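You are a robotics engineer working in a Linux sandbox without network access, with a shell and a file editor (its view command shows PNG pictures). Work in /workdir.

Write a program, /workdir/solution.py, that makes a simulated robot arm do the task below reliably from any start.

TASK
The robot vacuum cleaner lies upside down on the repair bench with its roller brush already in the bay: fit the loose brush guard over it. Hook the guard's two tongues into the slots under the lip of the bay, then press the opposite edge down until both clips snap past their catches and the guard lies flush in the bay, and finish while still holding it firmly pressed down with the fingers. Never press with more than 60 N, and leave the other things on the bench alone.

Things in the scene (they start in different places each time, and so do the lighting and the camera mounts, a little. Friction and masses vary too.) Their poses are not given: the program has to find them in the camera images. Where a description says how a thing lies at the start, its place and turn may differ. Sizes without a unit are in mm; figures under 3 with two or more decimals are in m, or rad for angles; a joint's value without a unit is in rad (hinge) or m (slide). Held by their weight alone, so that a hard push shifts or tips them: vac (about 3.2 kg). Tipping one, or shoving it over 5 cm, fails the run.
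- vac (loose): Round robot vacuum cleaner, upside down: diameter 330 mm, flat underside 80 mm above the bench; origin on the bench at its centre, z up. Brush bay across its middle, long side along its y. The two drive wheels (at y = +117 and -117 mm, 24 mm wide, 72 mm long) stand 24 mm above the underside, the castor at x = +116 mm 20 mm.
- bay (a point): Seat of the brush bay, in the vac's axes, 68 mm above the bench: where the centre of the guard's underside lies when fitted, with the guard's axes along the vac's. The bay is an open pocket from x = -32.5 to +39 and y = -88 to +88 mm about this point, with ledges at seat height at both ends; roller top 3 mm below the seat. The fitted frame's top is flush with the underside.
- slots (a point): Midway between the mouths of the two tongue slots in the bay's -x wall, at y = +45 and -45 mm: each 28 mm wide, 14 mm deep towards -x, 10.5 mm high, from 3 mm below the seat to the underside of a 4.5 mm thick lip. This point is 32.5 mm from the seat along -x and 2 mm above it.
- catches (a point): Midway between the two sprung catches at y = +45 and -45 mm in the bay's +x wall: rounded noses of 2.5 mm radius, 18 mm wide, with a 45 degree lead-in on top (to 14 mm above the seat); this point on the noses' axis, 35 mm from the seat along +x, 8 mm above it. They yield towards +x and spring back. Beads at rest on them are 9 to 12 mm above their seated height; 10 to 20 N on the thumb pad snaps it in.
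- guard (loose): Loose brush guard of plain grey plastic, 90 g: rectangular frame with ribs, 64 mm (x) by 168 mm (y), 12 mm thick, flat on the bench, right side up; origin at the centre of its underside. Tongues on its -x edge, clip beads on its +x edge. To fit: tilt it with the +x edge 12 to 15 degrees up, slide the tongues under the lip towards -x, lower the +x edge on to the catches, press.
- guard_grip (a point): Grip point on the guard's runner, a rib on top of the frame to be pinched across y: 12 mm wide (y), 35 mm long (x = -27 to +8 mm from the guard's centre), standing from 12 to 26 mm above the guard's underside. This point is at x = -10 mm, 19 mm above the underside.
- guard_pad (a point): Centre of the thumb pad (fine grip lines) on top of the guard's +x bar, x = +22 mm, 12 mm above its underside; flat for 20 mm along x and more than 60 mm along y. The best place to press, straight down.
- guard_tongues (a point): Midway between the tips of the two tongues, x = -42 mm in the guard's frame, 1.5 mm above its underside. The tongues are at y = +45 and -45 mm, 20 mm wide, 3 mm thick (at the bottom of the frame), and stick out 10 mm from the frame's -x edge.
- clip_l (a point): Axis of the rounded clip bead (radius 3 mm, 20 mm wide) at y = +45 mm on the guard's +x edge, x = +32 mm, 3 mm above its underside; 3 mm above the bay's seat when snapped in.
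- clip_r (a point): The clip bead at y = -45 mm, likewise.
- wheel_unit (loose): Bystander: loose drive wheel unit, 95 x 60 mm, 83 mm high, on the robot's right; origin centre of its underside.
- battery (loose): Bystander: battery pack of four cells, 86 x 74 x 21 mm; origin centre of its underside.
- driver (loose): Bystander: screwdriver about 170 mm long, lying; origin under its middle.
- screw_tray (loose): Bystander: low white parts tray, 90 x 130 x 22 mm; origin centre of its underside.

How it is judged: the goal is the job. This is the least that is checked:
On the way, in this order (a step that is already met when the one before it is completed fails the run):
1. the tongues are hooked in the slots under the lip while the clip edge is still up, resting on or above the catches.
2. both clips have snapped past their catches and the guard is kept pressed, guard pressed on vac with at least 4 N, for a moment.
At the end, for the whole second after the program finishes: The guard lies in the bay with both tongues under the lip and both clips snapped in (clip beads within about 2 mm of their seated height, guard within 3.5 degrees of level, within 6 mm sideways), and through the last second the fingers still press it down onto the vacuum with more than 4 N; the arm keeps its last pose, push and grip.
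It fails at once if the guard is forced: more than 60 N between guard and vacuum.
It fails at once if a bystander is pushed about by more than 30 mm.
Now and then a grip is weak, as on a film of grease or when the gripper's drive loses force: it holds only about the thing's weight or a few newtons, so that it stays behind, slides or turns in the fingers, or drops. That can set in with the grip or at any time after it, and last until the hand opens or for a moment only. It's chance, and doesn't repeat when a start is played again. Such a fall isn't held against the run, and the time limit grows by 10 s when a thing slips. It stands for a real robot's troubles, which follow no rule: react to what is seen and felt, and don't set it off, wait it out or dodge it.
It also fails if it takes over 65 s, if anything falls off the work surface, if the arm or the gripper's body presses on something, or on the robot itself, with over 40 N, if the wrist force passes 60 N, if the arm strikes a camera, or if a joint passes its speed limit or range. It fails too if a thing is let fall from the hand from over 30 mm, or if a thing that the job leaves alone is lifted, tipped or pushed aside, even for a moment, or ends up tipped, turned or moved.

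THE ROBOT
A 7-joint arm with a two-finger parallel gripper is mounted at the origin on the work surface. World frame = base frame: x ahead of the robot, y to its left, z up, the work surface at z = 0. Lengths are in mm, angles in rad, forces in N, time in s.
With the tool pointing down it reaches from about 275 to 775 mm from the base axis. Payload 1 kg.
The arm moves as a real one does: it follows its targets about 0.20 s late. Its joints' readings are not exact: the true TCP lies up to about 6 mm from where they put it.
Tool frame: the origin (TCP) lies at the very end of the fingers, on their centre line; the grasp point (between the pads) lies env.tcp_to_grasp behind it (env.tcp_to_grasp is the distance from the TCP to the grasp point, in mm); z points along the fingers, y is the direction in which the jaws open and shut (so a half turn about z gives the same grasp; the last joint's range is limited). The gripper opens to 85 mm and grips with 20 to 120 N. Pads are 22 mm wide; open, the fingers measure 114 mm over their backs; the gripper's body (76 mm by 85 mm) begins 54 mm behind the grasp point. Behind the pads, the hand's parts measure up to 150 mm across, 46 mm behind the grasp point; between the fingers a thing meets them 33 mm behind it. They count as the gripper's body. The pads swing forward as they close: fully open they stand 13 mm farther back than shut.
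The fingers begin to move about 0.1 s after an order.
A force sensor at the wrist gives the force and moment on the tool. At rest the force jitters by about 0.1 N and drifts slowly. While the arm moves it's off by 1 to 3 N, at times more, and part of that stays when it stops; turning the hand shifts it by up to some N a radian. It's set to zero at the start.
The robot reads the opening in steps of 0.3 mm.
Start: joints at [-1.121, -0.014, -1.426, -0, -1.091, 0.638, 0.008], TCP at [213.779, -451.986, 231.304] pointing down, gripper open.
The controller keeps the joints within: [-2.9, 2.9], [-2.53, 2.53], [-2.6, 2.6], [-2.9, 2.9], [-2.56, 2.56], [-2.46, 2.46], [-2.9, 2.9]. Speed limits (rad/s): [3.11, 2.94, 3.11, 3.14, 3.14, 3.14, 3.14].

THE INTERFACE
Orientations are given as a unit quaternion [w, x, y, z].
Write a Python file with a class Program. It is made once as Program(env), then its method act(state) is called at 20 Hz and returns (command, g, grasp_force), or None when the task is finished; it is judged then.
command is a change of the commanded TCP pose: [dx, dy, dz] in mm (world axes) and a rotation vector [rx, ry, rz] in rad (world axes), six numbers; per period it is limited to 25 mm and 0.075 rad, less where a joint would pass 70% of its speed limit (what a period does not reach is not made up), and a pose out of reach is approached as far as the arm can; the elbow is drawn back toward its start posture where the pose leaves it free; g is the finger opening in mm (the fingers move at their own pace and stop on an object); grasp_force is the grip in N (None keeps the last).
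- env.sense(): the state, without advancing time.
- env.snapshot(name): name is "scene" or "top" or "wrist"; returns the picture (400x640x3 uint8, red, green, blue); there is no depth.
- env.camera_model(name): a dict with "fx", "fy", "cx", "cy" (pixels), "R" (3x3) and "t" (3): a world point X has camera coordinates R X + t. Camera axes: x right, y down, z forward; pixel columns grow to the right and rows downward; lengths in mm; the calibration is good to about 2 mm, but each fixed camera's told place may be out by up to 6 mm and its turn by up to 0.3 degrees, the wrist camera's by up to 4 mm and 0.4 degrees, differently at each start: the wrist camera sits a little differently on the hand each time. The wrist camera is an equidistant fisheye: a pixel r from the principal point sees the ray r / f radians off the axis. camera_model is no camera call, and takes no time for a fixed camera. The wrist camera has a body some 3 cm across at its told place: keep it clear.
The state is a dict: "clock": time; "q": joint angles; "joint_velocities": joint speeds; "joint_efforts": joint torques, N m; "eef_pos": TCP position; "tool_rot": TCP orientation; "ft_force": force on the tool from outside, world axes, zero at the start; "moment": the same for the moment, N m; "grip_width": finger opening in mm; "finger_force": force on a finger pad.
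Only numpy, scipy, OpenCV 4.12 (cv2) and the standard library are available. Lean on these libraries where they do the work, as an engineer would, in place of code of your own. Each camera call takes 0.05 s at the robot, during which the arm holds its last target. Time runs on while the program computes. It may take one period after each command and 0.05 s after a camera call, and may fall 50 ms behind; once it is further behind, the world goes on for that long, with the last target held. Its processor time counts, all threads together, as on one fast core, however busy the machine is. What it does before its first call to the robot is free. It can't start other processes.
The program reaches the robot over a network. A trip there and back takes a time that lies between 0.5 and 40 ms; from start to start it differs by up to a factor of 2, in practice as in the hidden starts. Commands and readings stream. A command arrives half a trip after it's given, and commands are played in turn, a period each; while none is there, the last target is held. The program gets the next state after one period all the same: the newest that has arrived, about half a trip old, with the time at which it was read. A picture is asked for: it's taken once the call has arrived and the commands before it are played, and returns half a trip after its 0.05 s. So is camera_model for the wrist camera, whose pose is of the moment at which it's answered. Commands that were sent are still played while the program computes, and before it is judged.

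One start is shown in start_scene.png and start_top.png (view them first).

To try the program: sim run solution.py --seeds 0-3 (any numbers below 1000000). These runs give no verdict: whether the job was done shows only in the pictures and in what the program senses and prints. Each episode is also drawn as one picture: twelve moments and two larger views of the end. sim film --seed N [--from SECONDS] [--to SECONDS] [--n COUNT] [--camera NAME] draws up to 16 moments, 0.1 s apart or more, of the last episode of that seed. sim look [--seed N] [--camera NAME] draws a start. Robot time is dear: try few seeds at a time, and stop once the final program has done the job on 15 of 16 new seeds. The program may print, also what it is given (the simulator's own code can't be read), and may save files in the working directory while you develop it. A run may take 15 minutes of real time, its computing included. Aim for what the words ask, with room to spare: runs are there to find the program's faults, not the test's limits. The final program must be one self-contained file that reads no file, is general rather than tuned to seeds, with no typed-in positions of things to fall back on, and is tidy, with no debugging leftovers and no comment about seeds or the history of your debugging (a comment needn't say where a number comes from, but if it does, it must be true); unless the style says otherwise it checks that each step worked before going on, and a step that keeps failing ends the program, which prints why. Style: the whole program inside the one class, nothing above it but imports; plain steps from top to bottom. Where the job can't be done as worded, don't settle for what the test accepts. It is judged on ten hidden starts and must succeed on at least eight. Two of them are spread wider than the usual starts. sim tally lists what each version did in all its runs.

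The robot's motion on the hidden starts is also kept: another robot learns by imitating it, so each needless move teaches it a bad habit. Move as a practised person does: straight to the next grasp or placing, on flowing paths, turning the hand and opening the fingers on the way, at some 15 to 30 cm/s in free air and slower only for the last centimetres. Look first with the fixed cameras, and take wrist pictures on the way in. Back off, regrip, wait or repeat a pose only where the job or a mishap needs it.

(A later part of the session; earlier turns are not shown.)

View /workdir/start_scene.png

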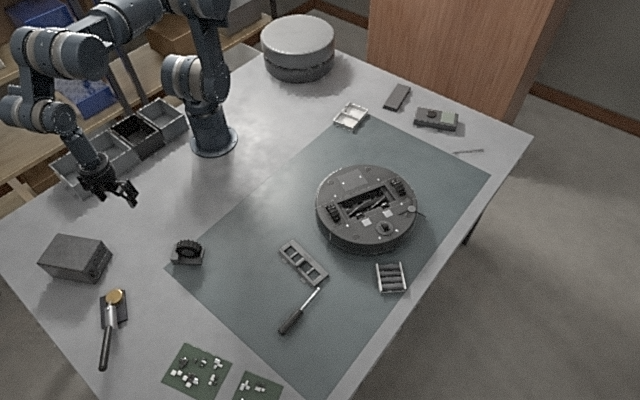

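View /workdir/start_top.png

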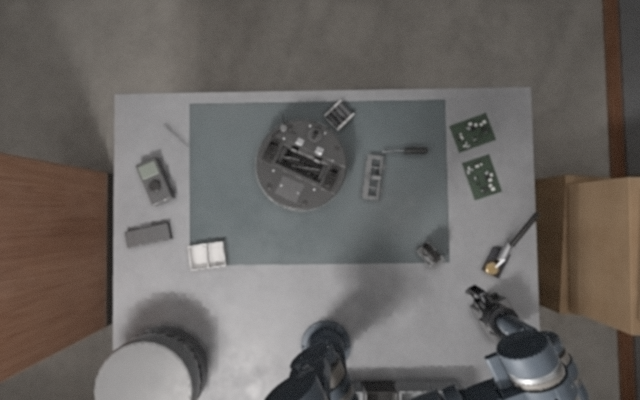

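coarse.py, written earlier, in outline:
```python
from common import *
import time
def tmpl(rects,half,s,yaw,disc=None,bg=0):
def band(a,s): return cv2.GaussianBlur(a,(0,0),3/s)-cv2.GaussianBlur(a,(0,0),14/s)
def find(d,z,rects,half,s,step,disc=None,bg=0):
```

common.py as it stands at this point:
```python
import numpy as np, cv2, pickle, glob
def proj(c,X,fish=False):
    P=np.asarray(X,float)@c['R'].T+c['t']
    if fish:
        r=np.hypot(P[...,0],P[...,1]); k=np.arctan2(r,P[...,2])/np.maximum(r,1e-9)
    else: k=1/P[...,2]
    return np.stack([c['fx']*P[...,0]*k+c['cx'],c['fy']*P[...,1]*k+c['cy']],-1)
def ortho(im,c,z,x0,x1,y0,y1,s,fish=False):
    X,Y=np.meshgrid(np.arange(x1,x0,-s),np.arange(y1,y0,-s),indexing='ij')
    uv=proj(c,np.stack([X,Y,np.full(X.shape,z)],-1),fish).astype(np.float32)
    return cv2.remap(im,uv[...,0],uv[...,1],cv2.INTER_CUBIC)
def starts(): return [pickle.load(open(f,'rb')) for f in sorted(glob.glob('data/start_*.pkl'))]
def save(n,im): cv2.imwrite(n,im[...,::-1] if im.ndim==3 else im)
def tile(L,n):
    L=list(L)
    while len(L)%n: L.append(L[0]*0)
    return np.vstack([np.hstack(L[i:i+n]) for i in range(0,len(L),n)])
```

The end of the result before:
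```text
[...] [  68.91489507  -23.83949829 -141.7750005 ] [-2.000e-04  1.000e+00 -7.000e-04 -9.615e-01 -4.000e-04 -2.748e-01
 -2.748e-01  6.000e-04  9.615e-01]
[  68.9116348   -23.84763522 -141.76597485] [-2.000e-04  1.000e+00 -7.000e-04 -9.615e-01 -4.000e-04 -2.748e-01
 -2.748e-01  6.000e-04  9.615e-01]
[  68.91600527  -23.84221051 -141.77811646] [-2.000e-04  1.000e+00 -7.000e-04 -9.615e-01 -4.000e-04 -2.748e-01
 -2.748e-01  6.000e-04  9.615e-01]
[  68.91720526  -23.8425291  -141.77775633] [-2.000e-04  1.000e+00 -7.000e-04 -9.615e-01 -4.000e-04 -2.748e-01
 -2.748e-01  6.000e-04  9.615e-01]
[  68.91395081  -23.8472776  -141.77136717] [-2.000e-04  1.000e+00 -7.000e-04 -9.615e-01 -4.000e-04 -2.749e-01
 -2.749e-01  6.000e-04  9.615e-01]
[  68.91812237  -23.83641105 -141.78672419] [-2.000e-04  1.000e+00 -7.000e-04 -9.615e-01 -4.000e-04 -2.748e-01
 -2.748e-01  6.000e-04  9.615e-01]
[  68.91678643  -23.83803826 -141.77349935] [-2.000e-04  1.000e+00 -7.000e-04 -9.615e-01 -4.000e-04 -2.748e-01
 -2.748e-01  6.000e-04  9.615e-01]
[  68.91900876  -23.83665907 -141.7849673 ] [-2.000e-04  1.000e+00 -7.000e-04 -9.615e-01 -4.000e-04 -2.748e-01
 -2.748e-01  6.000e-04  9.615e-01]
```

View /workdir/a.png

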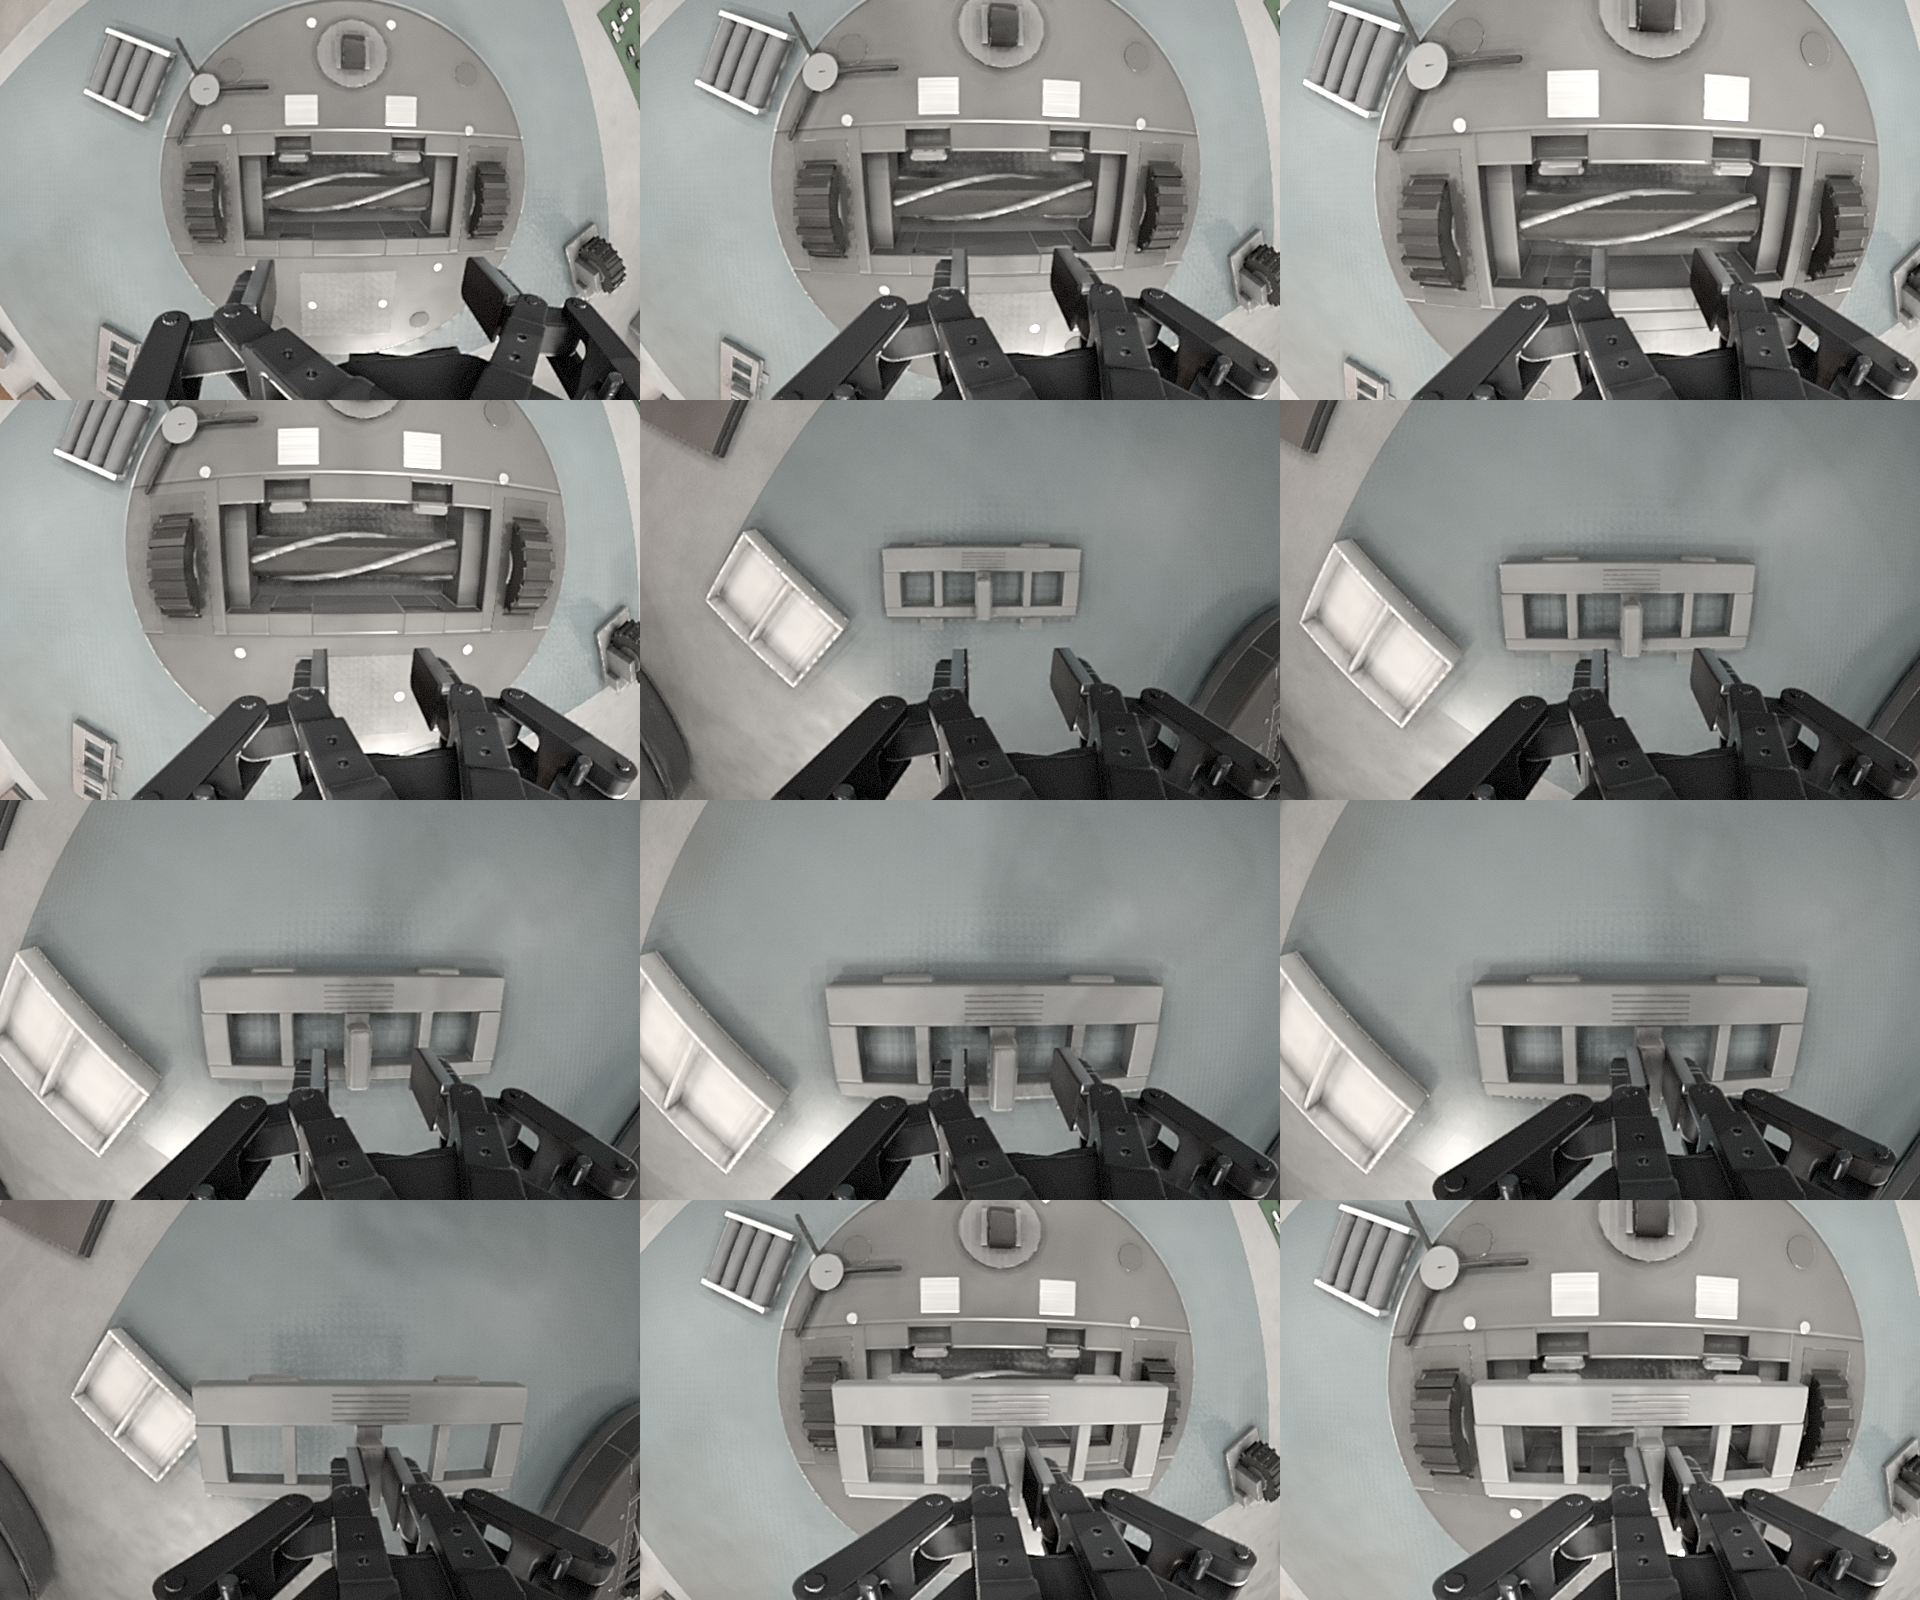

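```bash
cd /workdir; cat > m1.py <<'E'
from coarse import *
L,tr,v,g=pickle.load(open(glob.glob('data/probe1_*.pkl')[0],'rb'))
def grid(im,hx,hy,s,st=10):
    im=im.copy()
    for x in range(-hx//st*st,hx+1,st):
        i=int(round((hx-x)/s)); cv2.line(im,(0,i),(12,i),(255,0,0),1); cv2.putText(im,str(x),(14,i+4),0,.35,(255,0,0))
    for y in range(-hy//st*st,hy+1,st):
        i=int(round((hy-y)/s)); cv2.line(im,(i,0),(i,12),(255,0,0),1); cv2.putText(im,str(y),(i-10,24),0,.35,(255,0,0))
    return im
if __name__=='__main__':
    save('a.png',grid(local(*L[3][:2],v[1:],80,150,150,.2,True),150,150,.2))
    save('b.png',np.vstack([grid(local(*L[k][:2],g[1:],12,50,100,.125,True),50,100,.125) for k in (5,7)]))
E
python3 m1.py
```

View /workdir/a.png

View /workdir/b.png

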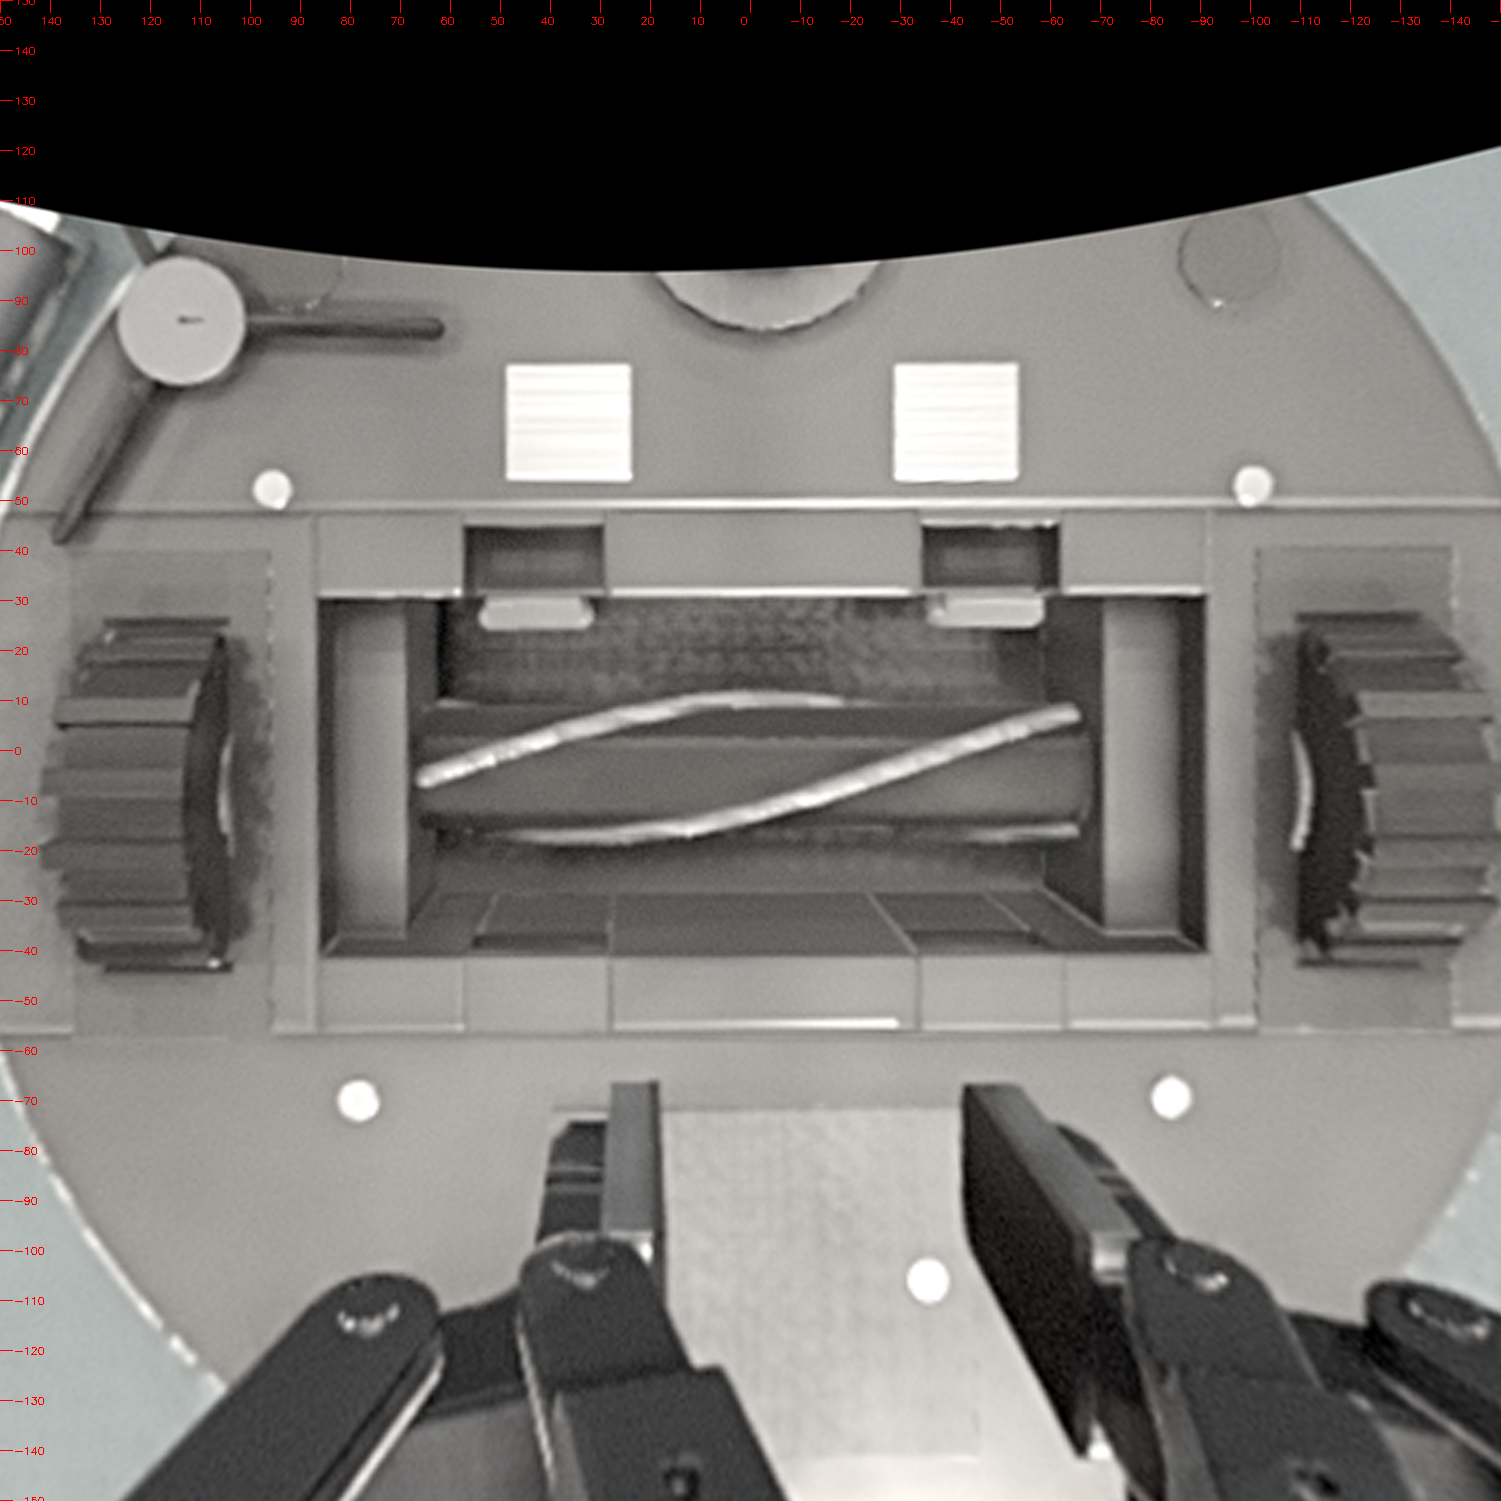

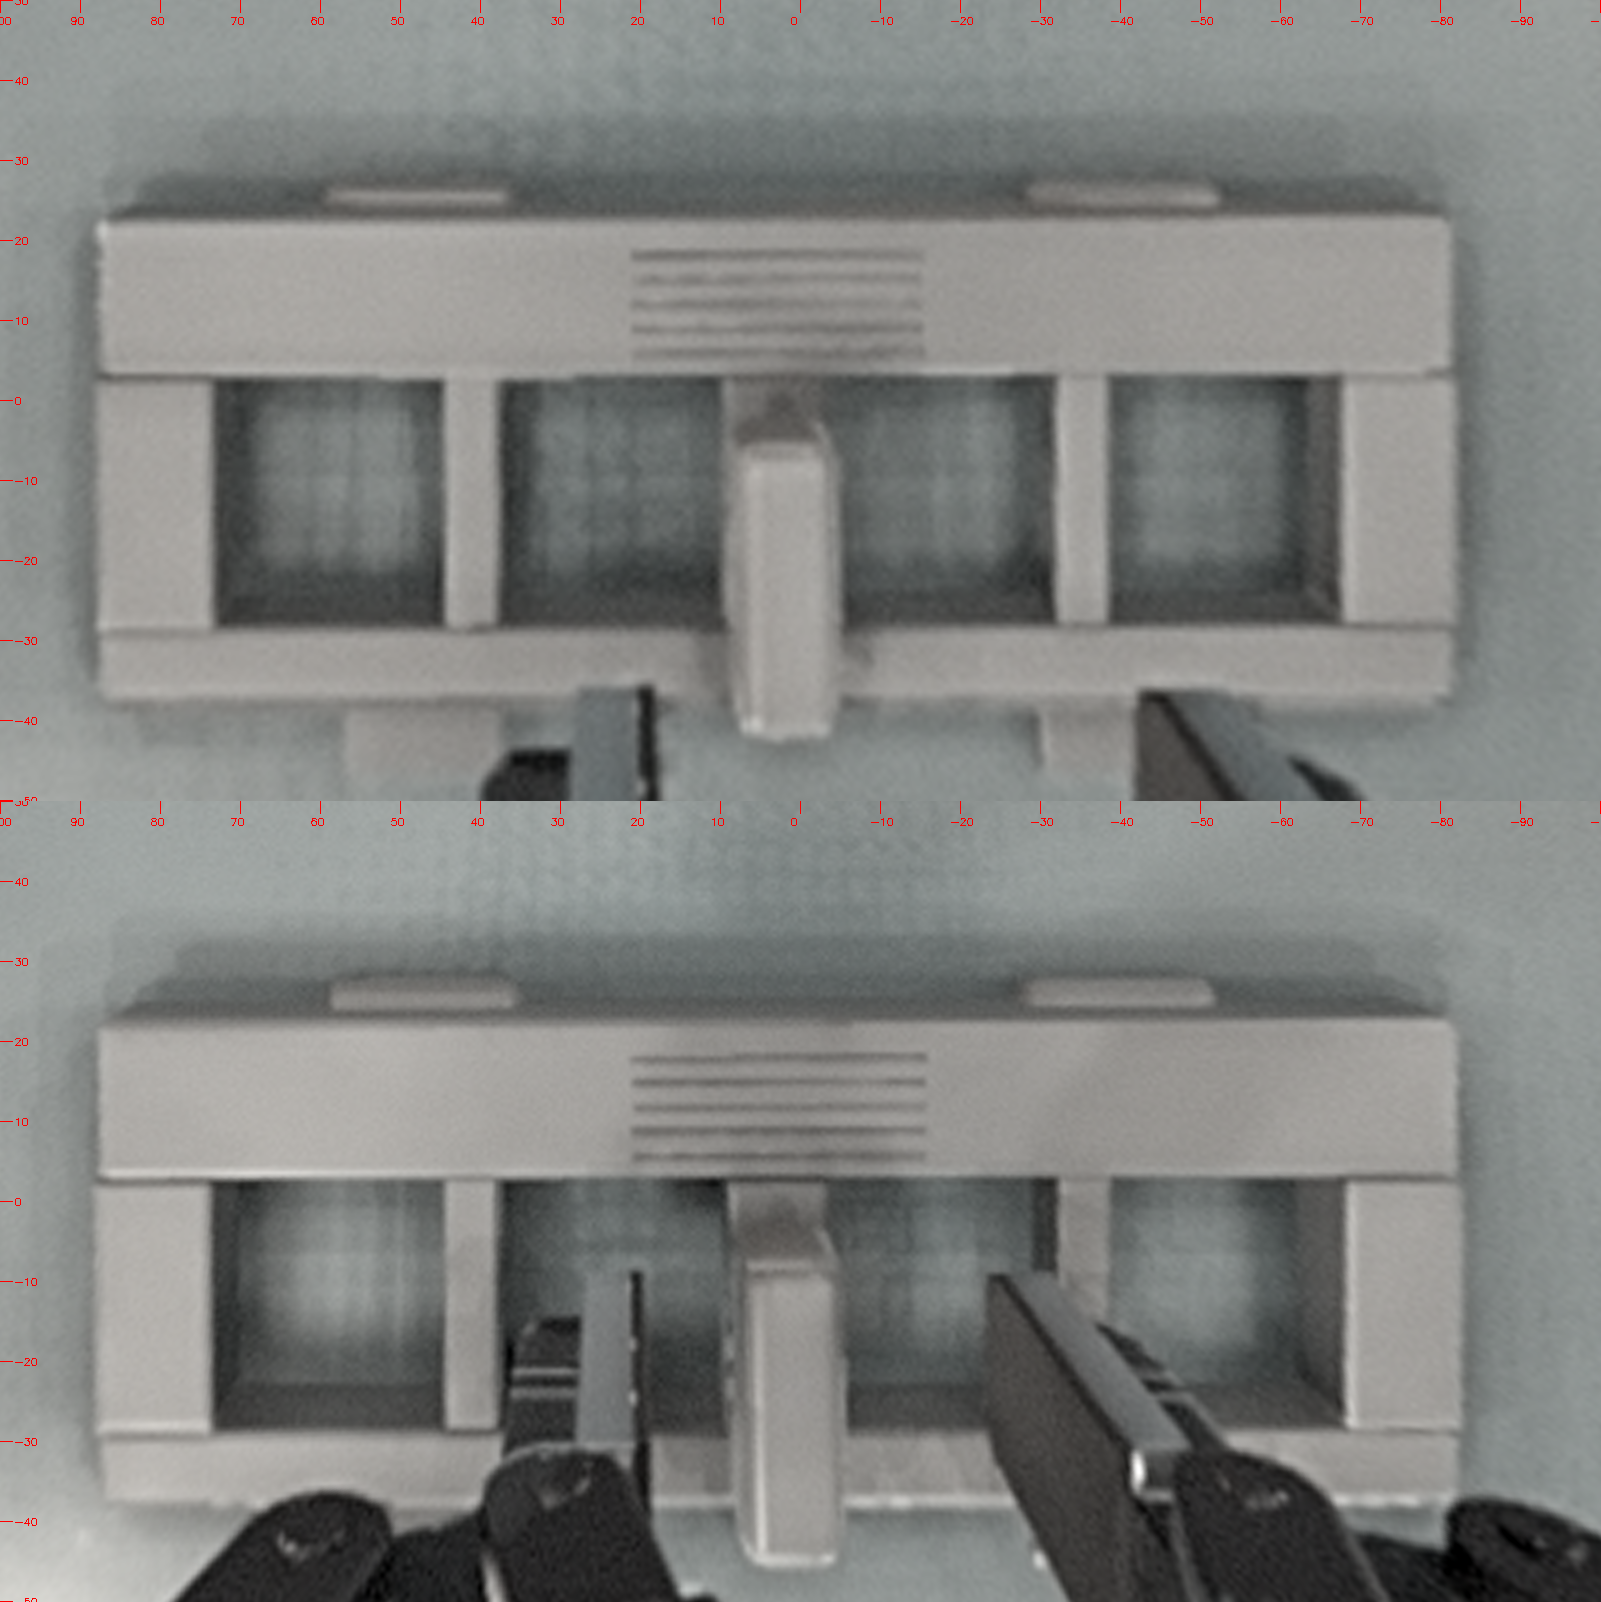

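```bash
cd /workdir; cat > m2.py <<'E'
from common import *
np.set_printoptions(precision=2,suppress=True,linewidth=160)
L,tr,v,g=pickle.load(open(glob.glob('data/probe1_*.pkl')[0],'rb'))
for st,p in tr[50:105]+tr[232:285]: print('%.3f'%st['clock'],p,st['eef_pos'],st['ft_force'],st['moment'],'%.1f %.1f'%(st['grip_width'],st['finger_force']))
E
python3 m2.py; python3 -c "import matplotlib; print(matplotlib.__version__)"
```

```text
3.033 [ 610. -136.  200.] [ 609.56 -136.83  201.04] [ 0.1   0.52 -0.07] [0.   0.01 0.01] 84.9 0.0
3.167 [ 609.87 -135.94  199.27] [ 609.87 -136.58  200.87] [ 0.27  0.64 -0.08] [ 0.01  0.   -0.  ] 84.9 0.0
3.217 [ 609.49 -135.77  197.23] [ 609.92 -136.51  200.78] [0.11 0.36 0.03] [ 0.01  0.01 -0.  ] 84.9 0.0
3.267 [ 608.92 -135.52  194.1 ] [ 609.96 -136.44  200.69] [ 0.12  0.46 -0.1 ] [0. 0. 0.] 81.5 0.0
3.317 [ 608.19 -135.19  190.09] [ 610.02 -136.38  200.7 ] [0.14 0.41 0.24] [ 0. -0. -0.] 74.9 0.0
3.367 [ 607.34 -134.81  185.42] [ 610.12 -136.31  200.67] [0.1  0.55 0.58] [ 0.    0.01 -0.01] 68.1 0.0
3.417 [ 606.4  -134.4   180.32] [ 610.66 -136.31  199.52] [0.43 0.51 0.85] [-0.   -0.01 -0.  ] 61.0 0.0
3.467 [ 605.43 -133.97  175.  ] [ 610.83 -136.21  196.3 ] [0.03 0.54 1.08] [-0.02 -0.03 -0.  ] 53.7 0.0
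3.517 [ 604.46 -133.53  169.68] [ 609.82 -135.81  191.22] [0.9  1.   0.96] [-0.   -0.01  0.01] 46.1 0.0
3.567 [ 603.53 -133.12  164.58] [ 608.14 -135.25  184.99] [0.2  1.21 0.41] [-0.  0. -0.] 40.3 0.0
3.617 [ 602.68 -132.74  159.91] [ 606.37 -134.65  178.39] [-0.22  0.07 -0.01] [-0.01 -0.02 -0.01] 40.1 0.0
3.667 [ 601.94 -132.41  155.9 ] [ 604.79 -134.11  172.31] [-0.02 -0.06 -0.02] [ 0.   -0.01 -0.01] 40.1 0.0
3.717 [ 601.37 -132.16  152.77] [ 603.56 -133.63  167.13] [-0.15  0.25 -0.14] [0.01 0.   0.  ] 40.1 0.0
3.767 [ 601.   -131.99  150.73] [ 602.66 -133.23  162.83] [-0.4   1.13 -0.04] [-0.   -0.01 -0.  ] 40.1 0.0
3.817 [ 600.86 -131.93  150.  ] [ 602.01 -132.9   159.24] [-0.15  1.03  0.37] [ 0.   -0.   -0.02] 40.1 0.0
3.867 [ 600.86 -131.93  150.  ] [ 601.49 -132.62  156.3 ] [0.09 0.63 0.29] [ 0.    0.01 -0.01] 40.1 0.0
3.917 [ 600.86 -131.93  150.  ] [ 601.06 -132.42  154.01] [0.03 0.92 0.13] [-0.01  0.01 -0.  ] 40.1 0.0
3.967 [ 600.86 -131.93  150.  ] [ 600.81 -132.27  152.48] [ 0.12  0.72 -0.15] [-0.    0.01  0.  ] 40.1 0.0
4.017 [ 600.86 -131.93  150.  ] [ 600.78 -132.23  151.65] [ 0.11  0.65 -0.36] [ 0.   -0.01 -0.  ] 40.1 0.0
4.067 [ 600.86 -131.93  150.  ] [ 600.94 -132.25  151.33] [ 0.61  0.46 -0.07] [-0.   -0.   -0.01] 40.1 0.0
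4.117 [ 600.86 -131.93  150.  ] [ 601.17 -132.29  151.3 ] [0.31 0.44 0.28] [0.   0.01 0.01] 40.1 0.0
4.167 [ 600.86 -131.93  150.  ] [ 601.32 -132.32  151.32] [0.06 0.44 0.19] [-0.01 -0.01  0.  ] 40.1 0.0
4.217 [ 600.86 -131.93  150.  ] [ 601.4  -132.34  151.3 ] [0.34 0.64 0.26] [ 0.01 -0.01  0.02] 40.1 0.0
4.267 [ 600.86 -131.93  150.  ] [ 601.39 -132.33  151.22] [0.4  0.56 0.34] [ 0.   -0.01 -0.01] 40.1 0.0
4.317 [ 600.86 -131.93  150.  ] [ 601.35 -132.32  151.1 ] [0.29 0.67 0.4 ] [-0.01 -0.01 -0.  ] 40.1 0.0
4.450 [ 600.86 -131.93  149.34] [ 601.25 -132.29  150.86] [0.57 0.71 0.5 ] [-0.01 -0.   -0.  ] 40.1 0.0
4.500 [ 600.86 -131.93  147.51] [ 601.24 -132.29  150.82] [0.54 0.89 0.56] [-0.    0.01 -0.  ] 40.1 0.0
4.550 [ 600.86 -131.93  144.69] [ 601.26 -132.29  150.72] [0.61 0.72 0.6 ] [-0.01  0.    0.01] 40.1 0.0
4.600 [ 600.86 -131.93  141.08] [ 601.3  -132.29  150.41] [0.61 0.71 0.72] [-0.01  0.01  0.02] 40.1 0.0
4.650 [ 600.86 -131.93  136.88] [ 601.36 -132.3   149.68] [0.47 0.44 0.67] [-0.01  0.01 -0.01] 40.1 0.0
4.700 [ 600.86 -131.93  132.29] [ 601.64 -132.36  148.46] [0.37 0.31 0.8 ] [-0.    0.01  0.  ] 40.1 0.0
4.750 [ 600.86 -131.93  127.5 ] [ 601.89 -132.42  146.66] [0.4  0.78 0.31] [-0.01  0.    0.01] 40.1 0.0
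4.800 [ 600.86 -131.93  122.71] [ 602.09 -132.45  144.35] [0.47 0.89 0.31] [0.01 0.01 0.  ] 40.1 0.0
4.850 [ 600.86 -131.93  118.12] [ 602.23 -132.49  141.17] [0.33 0.95 0.36] [ 0.    0.01 -0.  ] 40.1 0.0
4.900 [ 600.86 -131.93  113.92] [ 602.18 -132.47  136.84] [0.12 0.47 0.33] [-0. -0. -0.] 40.1 0.0
4.950 [ 600.86 -131.93  110.31] [ 601.92 -132.41  131.68] [ 0.1   0.68 -0.1 ] [-0.01  0.01  0.01] 40.1 0.0
5.000 [ 600.86 -131.93  107.49] [ 601.51 -132.34  126.21] [-0.2   0.76 -1.21] [-0.    0.   -0.01] 40.1 0.0
5.050 [ 600.86 -131.93  105.66] [ 601.1  -132.24  120.91] [-0.38  0.63 -0.28] [0.01 0.   0.  ] 40.1 0.0
5.100 [ 600.86 -131.93  105.  ] [ 600.74 -132.16  116.18] [ 0.55  0.19 -0.9 ] [-0.01 -0.01 -0.01] 40.1 0.0
5.150 [ 600.86 -131.93  105.  ] [ 600.49 -132.12  112.3 ] [-0.14  0.26 -0.38] [ 0.    0.01 -0.01] 40.1 0.0
5.200 [ 600.86 -131.93  105.  ] [ 600.36 -132.08  109.43] [ 0.03  0.72 -0.61] [ 0.    0.01 -0.01] 40.1 0.0
5.250 [ 600.86 -131.93  105.  ] [ 600.36 -132.09  107.6 ] [ 0.06  0.77 -0.11] [-0. -0.  0.] 40.1 0.0
5.300 [ 600.86 -131.93  105.  ] [ 600.52 -132.12  106.68] [-0.1   0.89 -0.31] [-0.01 -0.01 -0.01] 40.1 0.0
5.350 [ 600.86 -131.93  105.  ] [ 600.79 -132.18  106.37] [-0.13  0.79  0.15] [-0.01  0.    0.  ] 40.1 0.0
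5.400 [ 600.86 -131.93  105.  ] [ 601.07 -132.24  106.35] [-0.19  0.87  0.32] [-0.01 -0.   -0.01] 40.1 0.0
5.450 [ 600.86 -131.93  105.  ] [ 601.23 -132.27  106.36] [-0.06  0.73  0.23] [-0.02 -0.01 -0.  ] 40.1 0.0
5.500 [ 600.86 -131.93  105.  ] [ 601.31 -132.28  106.35] [-0.3   0.74  0.24] [-0.01  0.   -0.  ] 40.1 0.0
5.550 [ 600.86 -131.93  105.  ] [ 601.37 -132.3   106.35] [-0.22  0.69  0.22] [-0.01  0.01 -0.02] 40.1 0.0
5.600 [ 600.86 -131.93  105.  ] [ 601.41 -132.3   106.34] [-0.19  0.89  0.26] [-0.   -0.   -0.02] 40.1 0.0
5.725 [ 600.47 -131.75  105.66] [ 601.49 -132.32  106.34] [-0.05  0.78  0.58] [-0.02 -0.01 -0.02] 40.1 0.0
5.775 [ 599.35 -131.26  107.49] [ 601.42 -132.31  106.16] [-0.07  0.62  0.5 ] [-0.    0.01 -0.  ] 40.1 0.0
5.825 [ 597.63 -130.49  110.31] [ 601.24 -132.28  105.91] [-0.07  0.69  0.64] [ 0.  0. -0.] 40.1 0.0
5.875 [ 595.43 -129.51  113.92] [ 600.96 -132.2   105.58] [0.   0.49 0.55] [-0.01 -0.   -0.01] 40.1 0.0
5.925 [ 592.87 -128.38  118.12] [ 600.44 -131.96  105.01] [0.02 0.35 0.23] [-0.01 -0.04 -0.02] 40.1 0.0
5.975 [ 590.08 -127.13  122.71] [ 598.92 -131.34  105.04] [ 0.21  0.83 -0.61] [-0.01 -0.02 -0.01] 40.1 0.0
12.600 [470.34 293.57  40.  ] [470.75 293.46  41.13] [-0.79  1.34 -0.03] [-0.01 -0.   -0.01] 40.1 0.0
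12.725 [470.34 293.57  39.71] [470.77 293.48  41.13] [-0.63  1.36  0.14] [-0.01 -0.   -0.  ] 40.1 0.0
12.775 [470.34 293.57  38.89] [470.75 293.46  41.1 ] [-0.6   1.62  0.17] [ 0.   -0.03  0.01] 40.1 0.0
12.825 [470.34 293.57  37.64] [470.63 293.38  40.92] [-0.81  1.55  0.46] [-0.01 -0.01  0.  ] 40.1 0.0
12.875 [470.34 293.57  36.03] [470.48 293.29  40.49] [-1.03  1.58  0.41] [-0.01  0.   -0.  ] 40.1 0.0
12.925 [470.34 293.57  34.17] [470.53 293.32  39.89] [-0.98  1.36  0.33] [-0.   -0.01  0.01] 40.1 0.0
12.975 [470.34 293.57  32.13] [470.58 293.36  39.03] [-0.87  1.53  0.21] [-0.   -0.02 -0.  ] 40.1 0.0
13.025 [470.34 293.57  30.  ] [470.59 293.36  37.82] [-0.83  1.69  0.38] [-0.01 -0.01  0.01] 40.1 0.0
13.075 [470.34 293.57  27.87] [470.58 293.36  36.33] [-0.55  1.41  0.32] [-0.    0.01 -0.  ] 40.1 0.0
13.125 [470.34 293.57  25.83] [470.53 293.33  34.56] [-0.82  1.6   0.46] [-0.02 -0.01  0.01] 40.1 0.0
13.175 [470.34 293.57  23.97] [470.46 293.28  32.58] [-0.92  1.45  0.32] [-0.01 -0.01  0.01] 40.1 0.0
13.225 [470.34 293.57  22.36] [470.39 293.23  30.53] [-0.93  1.61 -0.03] [-0.01  0.    0.  ] 40.1 0.0
13.275 [470.34 293.57  21.11] [470.31 293.18  28.47] [-0.72  2.18  0.26] [-0.01  0.01  0.  ] 40.1 0.0
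13.325 [470.34 293.57  20.29] [470.25 293.15  26.53] [-0.65  1.78 -0.01] [ 0.01 -0.01 -0.  ] 40.1 0.0
13.375 [470.34 293.57  20.  ] [470.21 293.12  24.77] [-0.55  1.41 -0.18] [-0.   -0.01  0.01] 40.1 0.0
13.425 [470.34 293.57  20.  ] [470.17 293.09  23.27] [-0.97  1.24 -0.02] [ 0.   -0.01 -0.01] 40.1 0.0
13.475 [470.34 293.57  20.  ] [470.13 293.08  22.13] [-0.84  1.52 -0.11] [ 0.01 -0.01 -0.  ] 40.1 0.0
13.525 [470.34 293.57  20.  ] [470.14 293.08  21.38] [-0.94  1.65  0.08] [-0.01 -0.   -0.  ] 40.1 0.0
13.575 [470.34 293.57  20.  ] [470.21 293.12  21.  ] [-1.05  1.57 -0.03] [-0.01 -0.01  0.01] 40.1 0.0
13.625 [470.34 293.57  20.  ] [470.32 293.19  20.86] [-0.84  1.6   0.12] [-0.01 -0.01  0.  ] 40.1 0.0
13.675 [470.34 293.57  20.  ] [470.43 293.26  20.84] [-0.64  1.68  0.13] [ 0.  0. -0.] 40.1 0.0
13.725 [470.34 293.57  20.  ] [470.52 293.31  20.86] [-0.77  1.67 -0.09] [-0.01 -0.   -0.  ] 40.1 0.0
13.775 [470.34 293.57  20.  ] [470.55 293.34  20.87] [-0.56  1.81  0.08] [-0.01 -0.01  0.  ] 40.1 0.0
13.825 [470.34 293.57  20.  ] [470.57 293.34  20.86] [-0.68  1.5  -0.05] [-0.01 -0.02  0.  ] 40.1 0.0
13.875 [470.34 293.57  20.  ] [470.59 293.35  20.87] [-0.71  1.69 -0.05] [0.   0.01 0.01] 40.1 0.0
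14.008 [470.34 293.57  20.  ] [470.59 293.36  20.86] [-0.72  1.61 -0.08] [-0.01 -0.   -0.  ] 40.1 0.0
14.058 [470.34 293.57  20.  ] [470.61 293.36  20.86] [-0.65  1.53 -0.01] [-0.  0.  0.] 40.1 0.0
14.108 [470.34 293.57  20.  ] [470.61 293.37  20.86] [-0.5   1.74 -0.15] [-0.01 -0.01  0.01] 36.4 0.0
14.158 [470.34 293.57  20.  ] [470.6  293.37  20.86] [-0.59  1.67 -0.1 ] [-0.01  0.    0.01] 29.1 0.0
14.208 [470.34 293.57  20.  ] [470.61 293.37  20.86] [-0.67  1.6  -0.17] [-0.01 -0.    0.01] 21.7 0.0
14.258 [470.34 293.57  20.  ] [470.61 293.38  20.86] [-0.27  1.29 -0.1 ] [-0.03 -0.02 -0.01] 14.1 0.0
14.308 [470.34 293.57  20.  ] [470.77 293.52  20.98] [-1.33  0.63 12.37] [-0.24  0.14  0.01] 10.5 42.4
14.358 [470.34 293.57  20.  ] [470.76 293.51  20.98] [-1.79  0.28 10.89] [-0.31  0.21  0.01] 10.5 42.1
14.408 [470.34 293.57  20.  ] [470.76 293.52  20.98] [-1.67  0.3  10.81] [-0.31  0.21  0.01] 10.5 42.1
14.458 [470.34 293.57  20.  ] [470.77 293.51  20.98] [-1.74  0.47 10.82] [-0.3   0.21  0.01] 10.5 42.1
14.508 [470.34 293.57  20.  ] [470.76 293.51  20.98] [-1.79  0.39 10.7 ] [-0.31  0.21  0.  ] 10.5 42.1
14.558 [470.34 293.57  20.  ] [470.76 293.52  20.98] [-1.66  0.25 10.68] [-0.32  0.21  0.01] 10.5 42.1
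14.608 [470.34 293.57  20.  ] [470.76 293.51  20.98] [-1.7   0.35 10.81] [-0.31  0.21  0.01] 10.5 42.1
14.658 [470.34 293.57  20.  ] [470.76 293.51  20.97] [-1.67  0.47 10.75] [-0.3   0.22  0.01] 10.5 42.1
14.708 [470.34 293.57  20.  ] [470.76 293.52  20.98] [-1.71  0.47 10.72] [-0.31  0.21  0.01] 10.5 42.1
14.758 [470.34 293.57  20.  ] [470.76 293.51  20.98] [-1.77  0.28 10.7 ] [-0.32  0.21  0.01] 10.5 42.1
14.808 [470.34 293.57  20.  ] [470.76 293.51  20.98] [-1.76  0.39 10.64] [-0.31  0.22  0.01] 10.5 42.1
14.858 [470.34 293.57  20.  ] [470.76 293.51  20.97] [-1.86  0.46 10.75] [-0.3   0.21  0.03] 10.5 42.1
14.992 [470.34 293.57  21.02] [470.77 293.52  20.98] [-1.81  0.34 10.79] [-0.3   0.21  0.  ] 10.5 42.1
15.042 [470.34 293.57  23.92] [470.78 293.51  20.99] [-1.77  0.36 10.82] [-0.31  0.2   0.02] 10.5 42.1
15.092 [470.34 293.57  28.51] [470.76 293.51  20.98] [-1.93  0.39 10.77] [-0.31  0.21  0.01] 10.5 42.1
15.142 [470.34 293.57  34.56] [470.77 293.51  20.98] [-1.63  0.44 10.76] [-0.29  0.22  0.  ] 10.5 42.1
15.192 [470.34 293.57  41.88] [470.77 293.51  20.98] [-1.67  0.4  10.55] [-0.3   0.19  0.02] 10.5 42.1
15.242 [470.34 293.57  50.24] [470.15 293.15  21.19] [-0.21  2.35 -1.93] [ 0.02 -0.06 -0.  ] 10.5 40.7
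15.292 [470.34 293.57  59.45] [467.71 291.6   22.89] [-1.22  1.58 -2.29] [-0.02  0.02  0.01] 10.5 40.7
15.342 [470.34 293.57  69.28] [465.93 290.47  27.5 ] [-1.37  1.51 -2.06] [-0.04  0.05  0.01] 10.5 40.7
15.392 [470.34 293.57  79.54] [466.17 290.62  35.21] [-1.55  1.06 -1.74] [-0.02  0.02  0.01] 10.5 40.7
15.442 [470.34 293.57  90.  ] [467.55 291.5   45.18] [-0.91  1.75 -1.34] [-0.01 -0.01  0.01] 10.5 40.7
Traceback (most recent call last):
  File "<string>", line 1, in <module>
    import matplotlib; print(matplotlib.__version__)
    ^^^^^^^^^^^^^^^^^
ModuleNotFoundError: No module named 'matplotlib'
```

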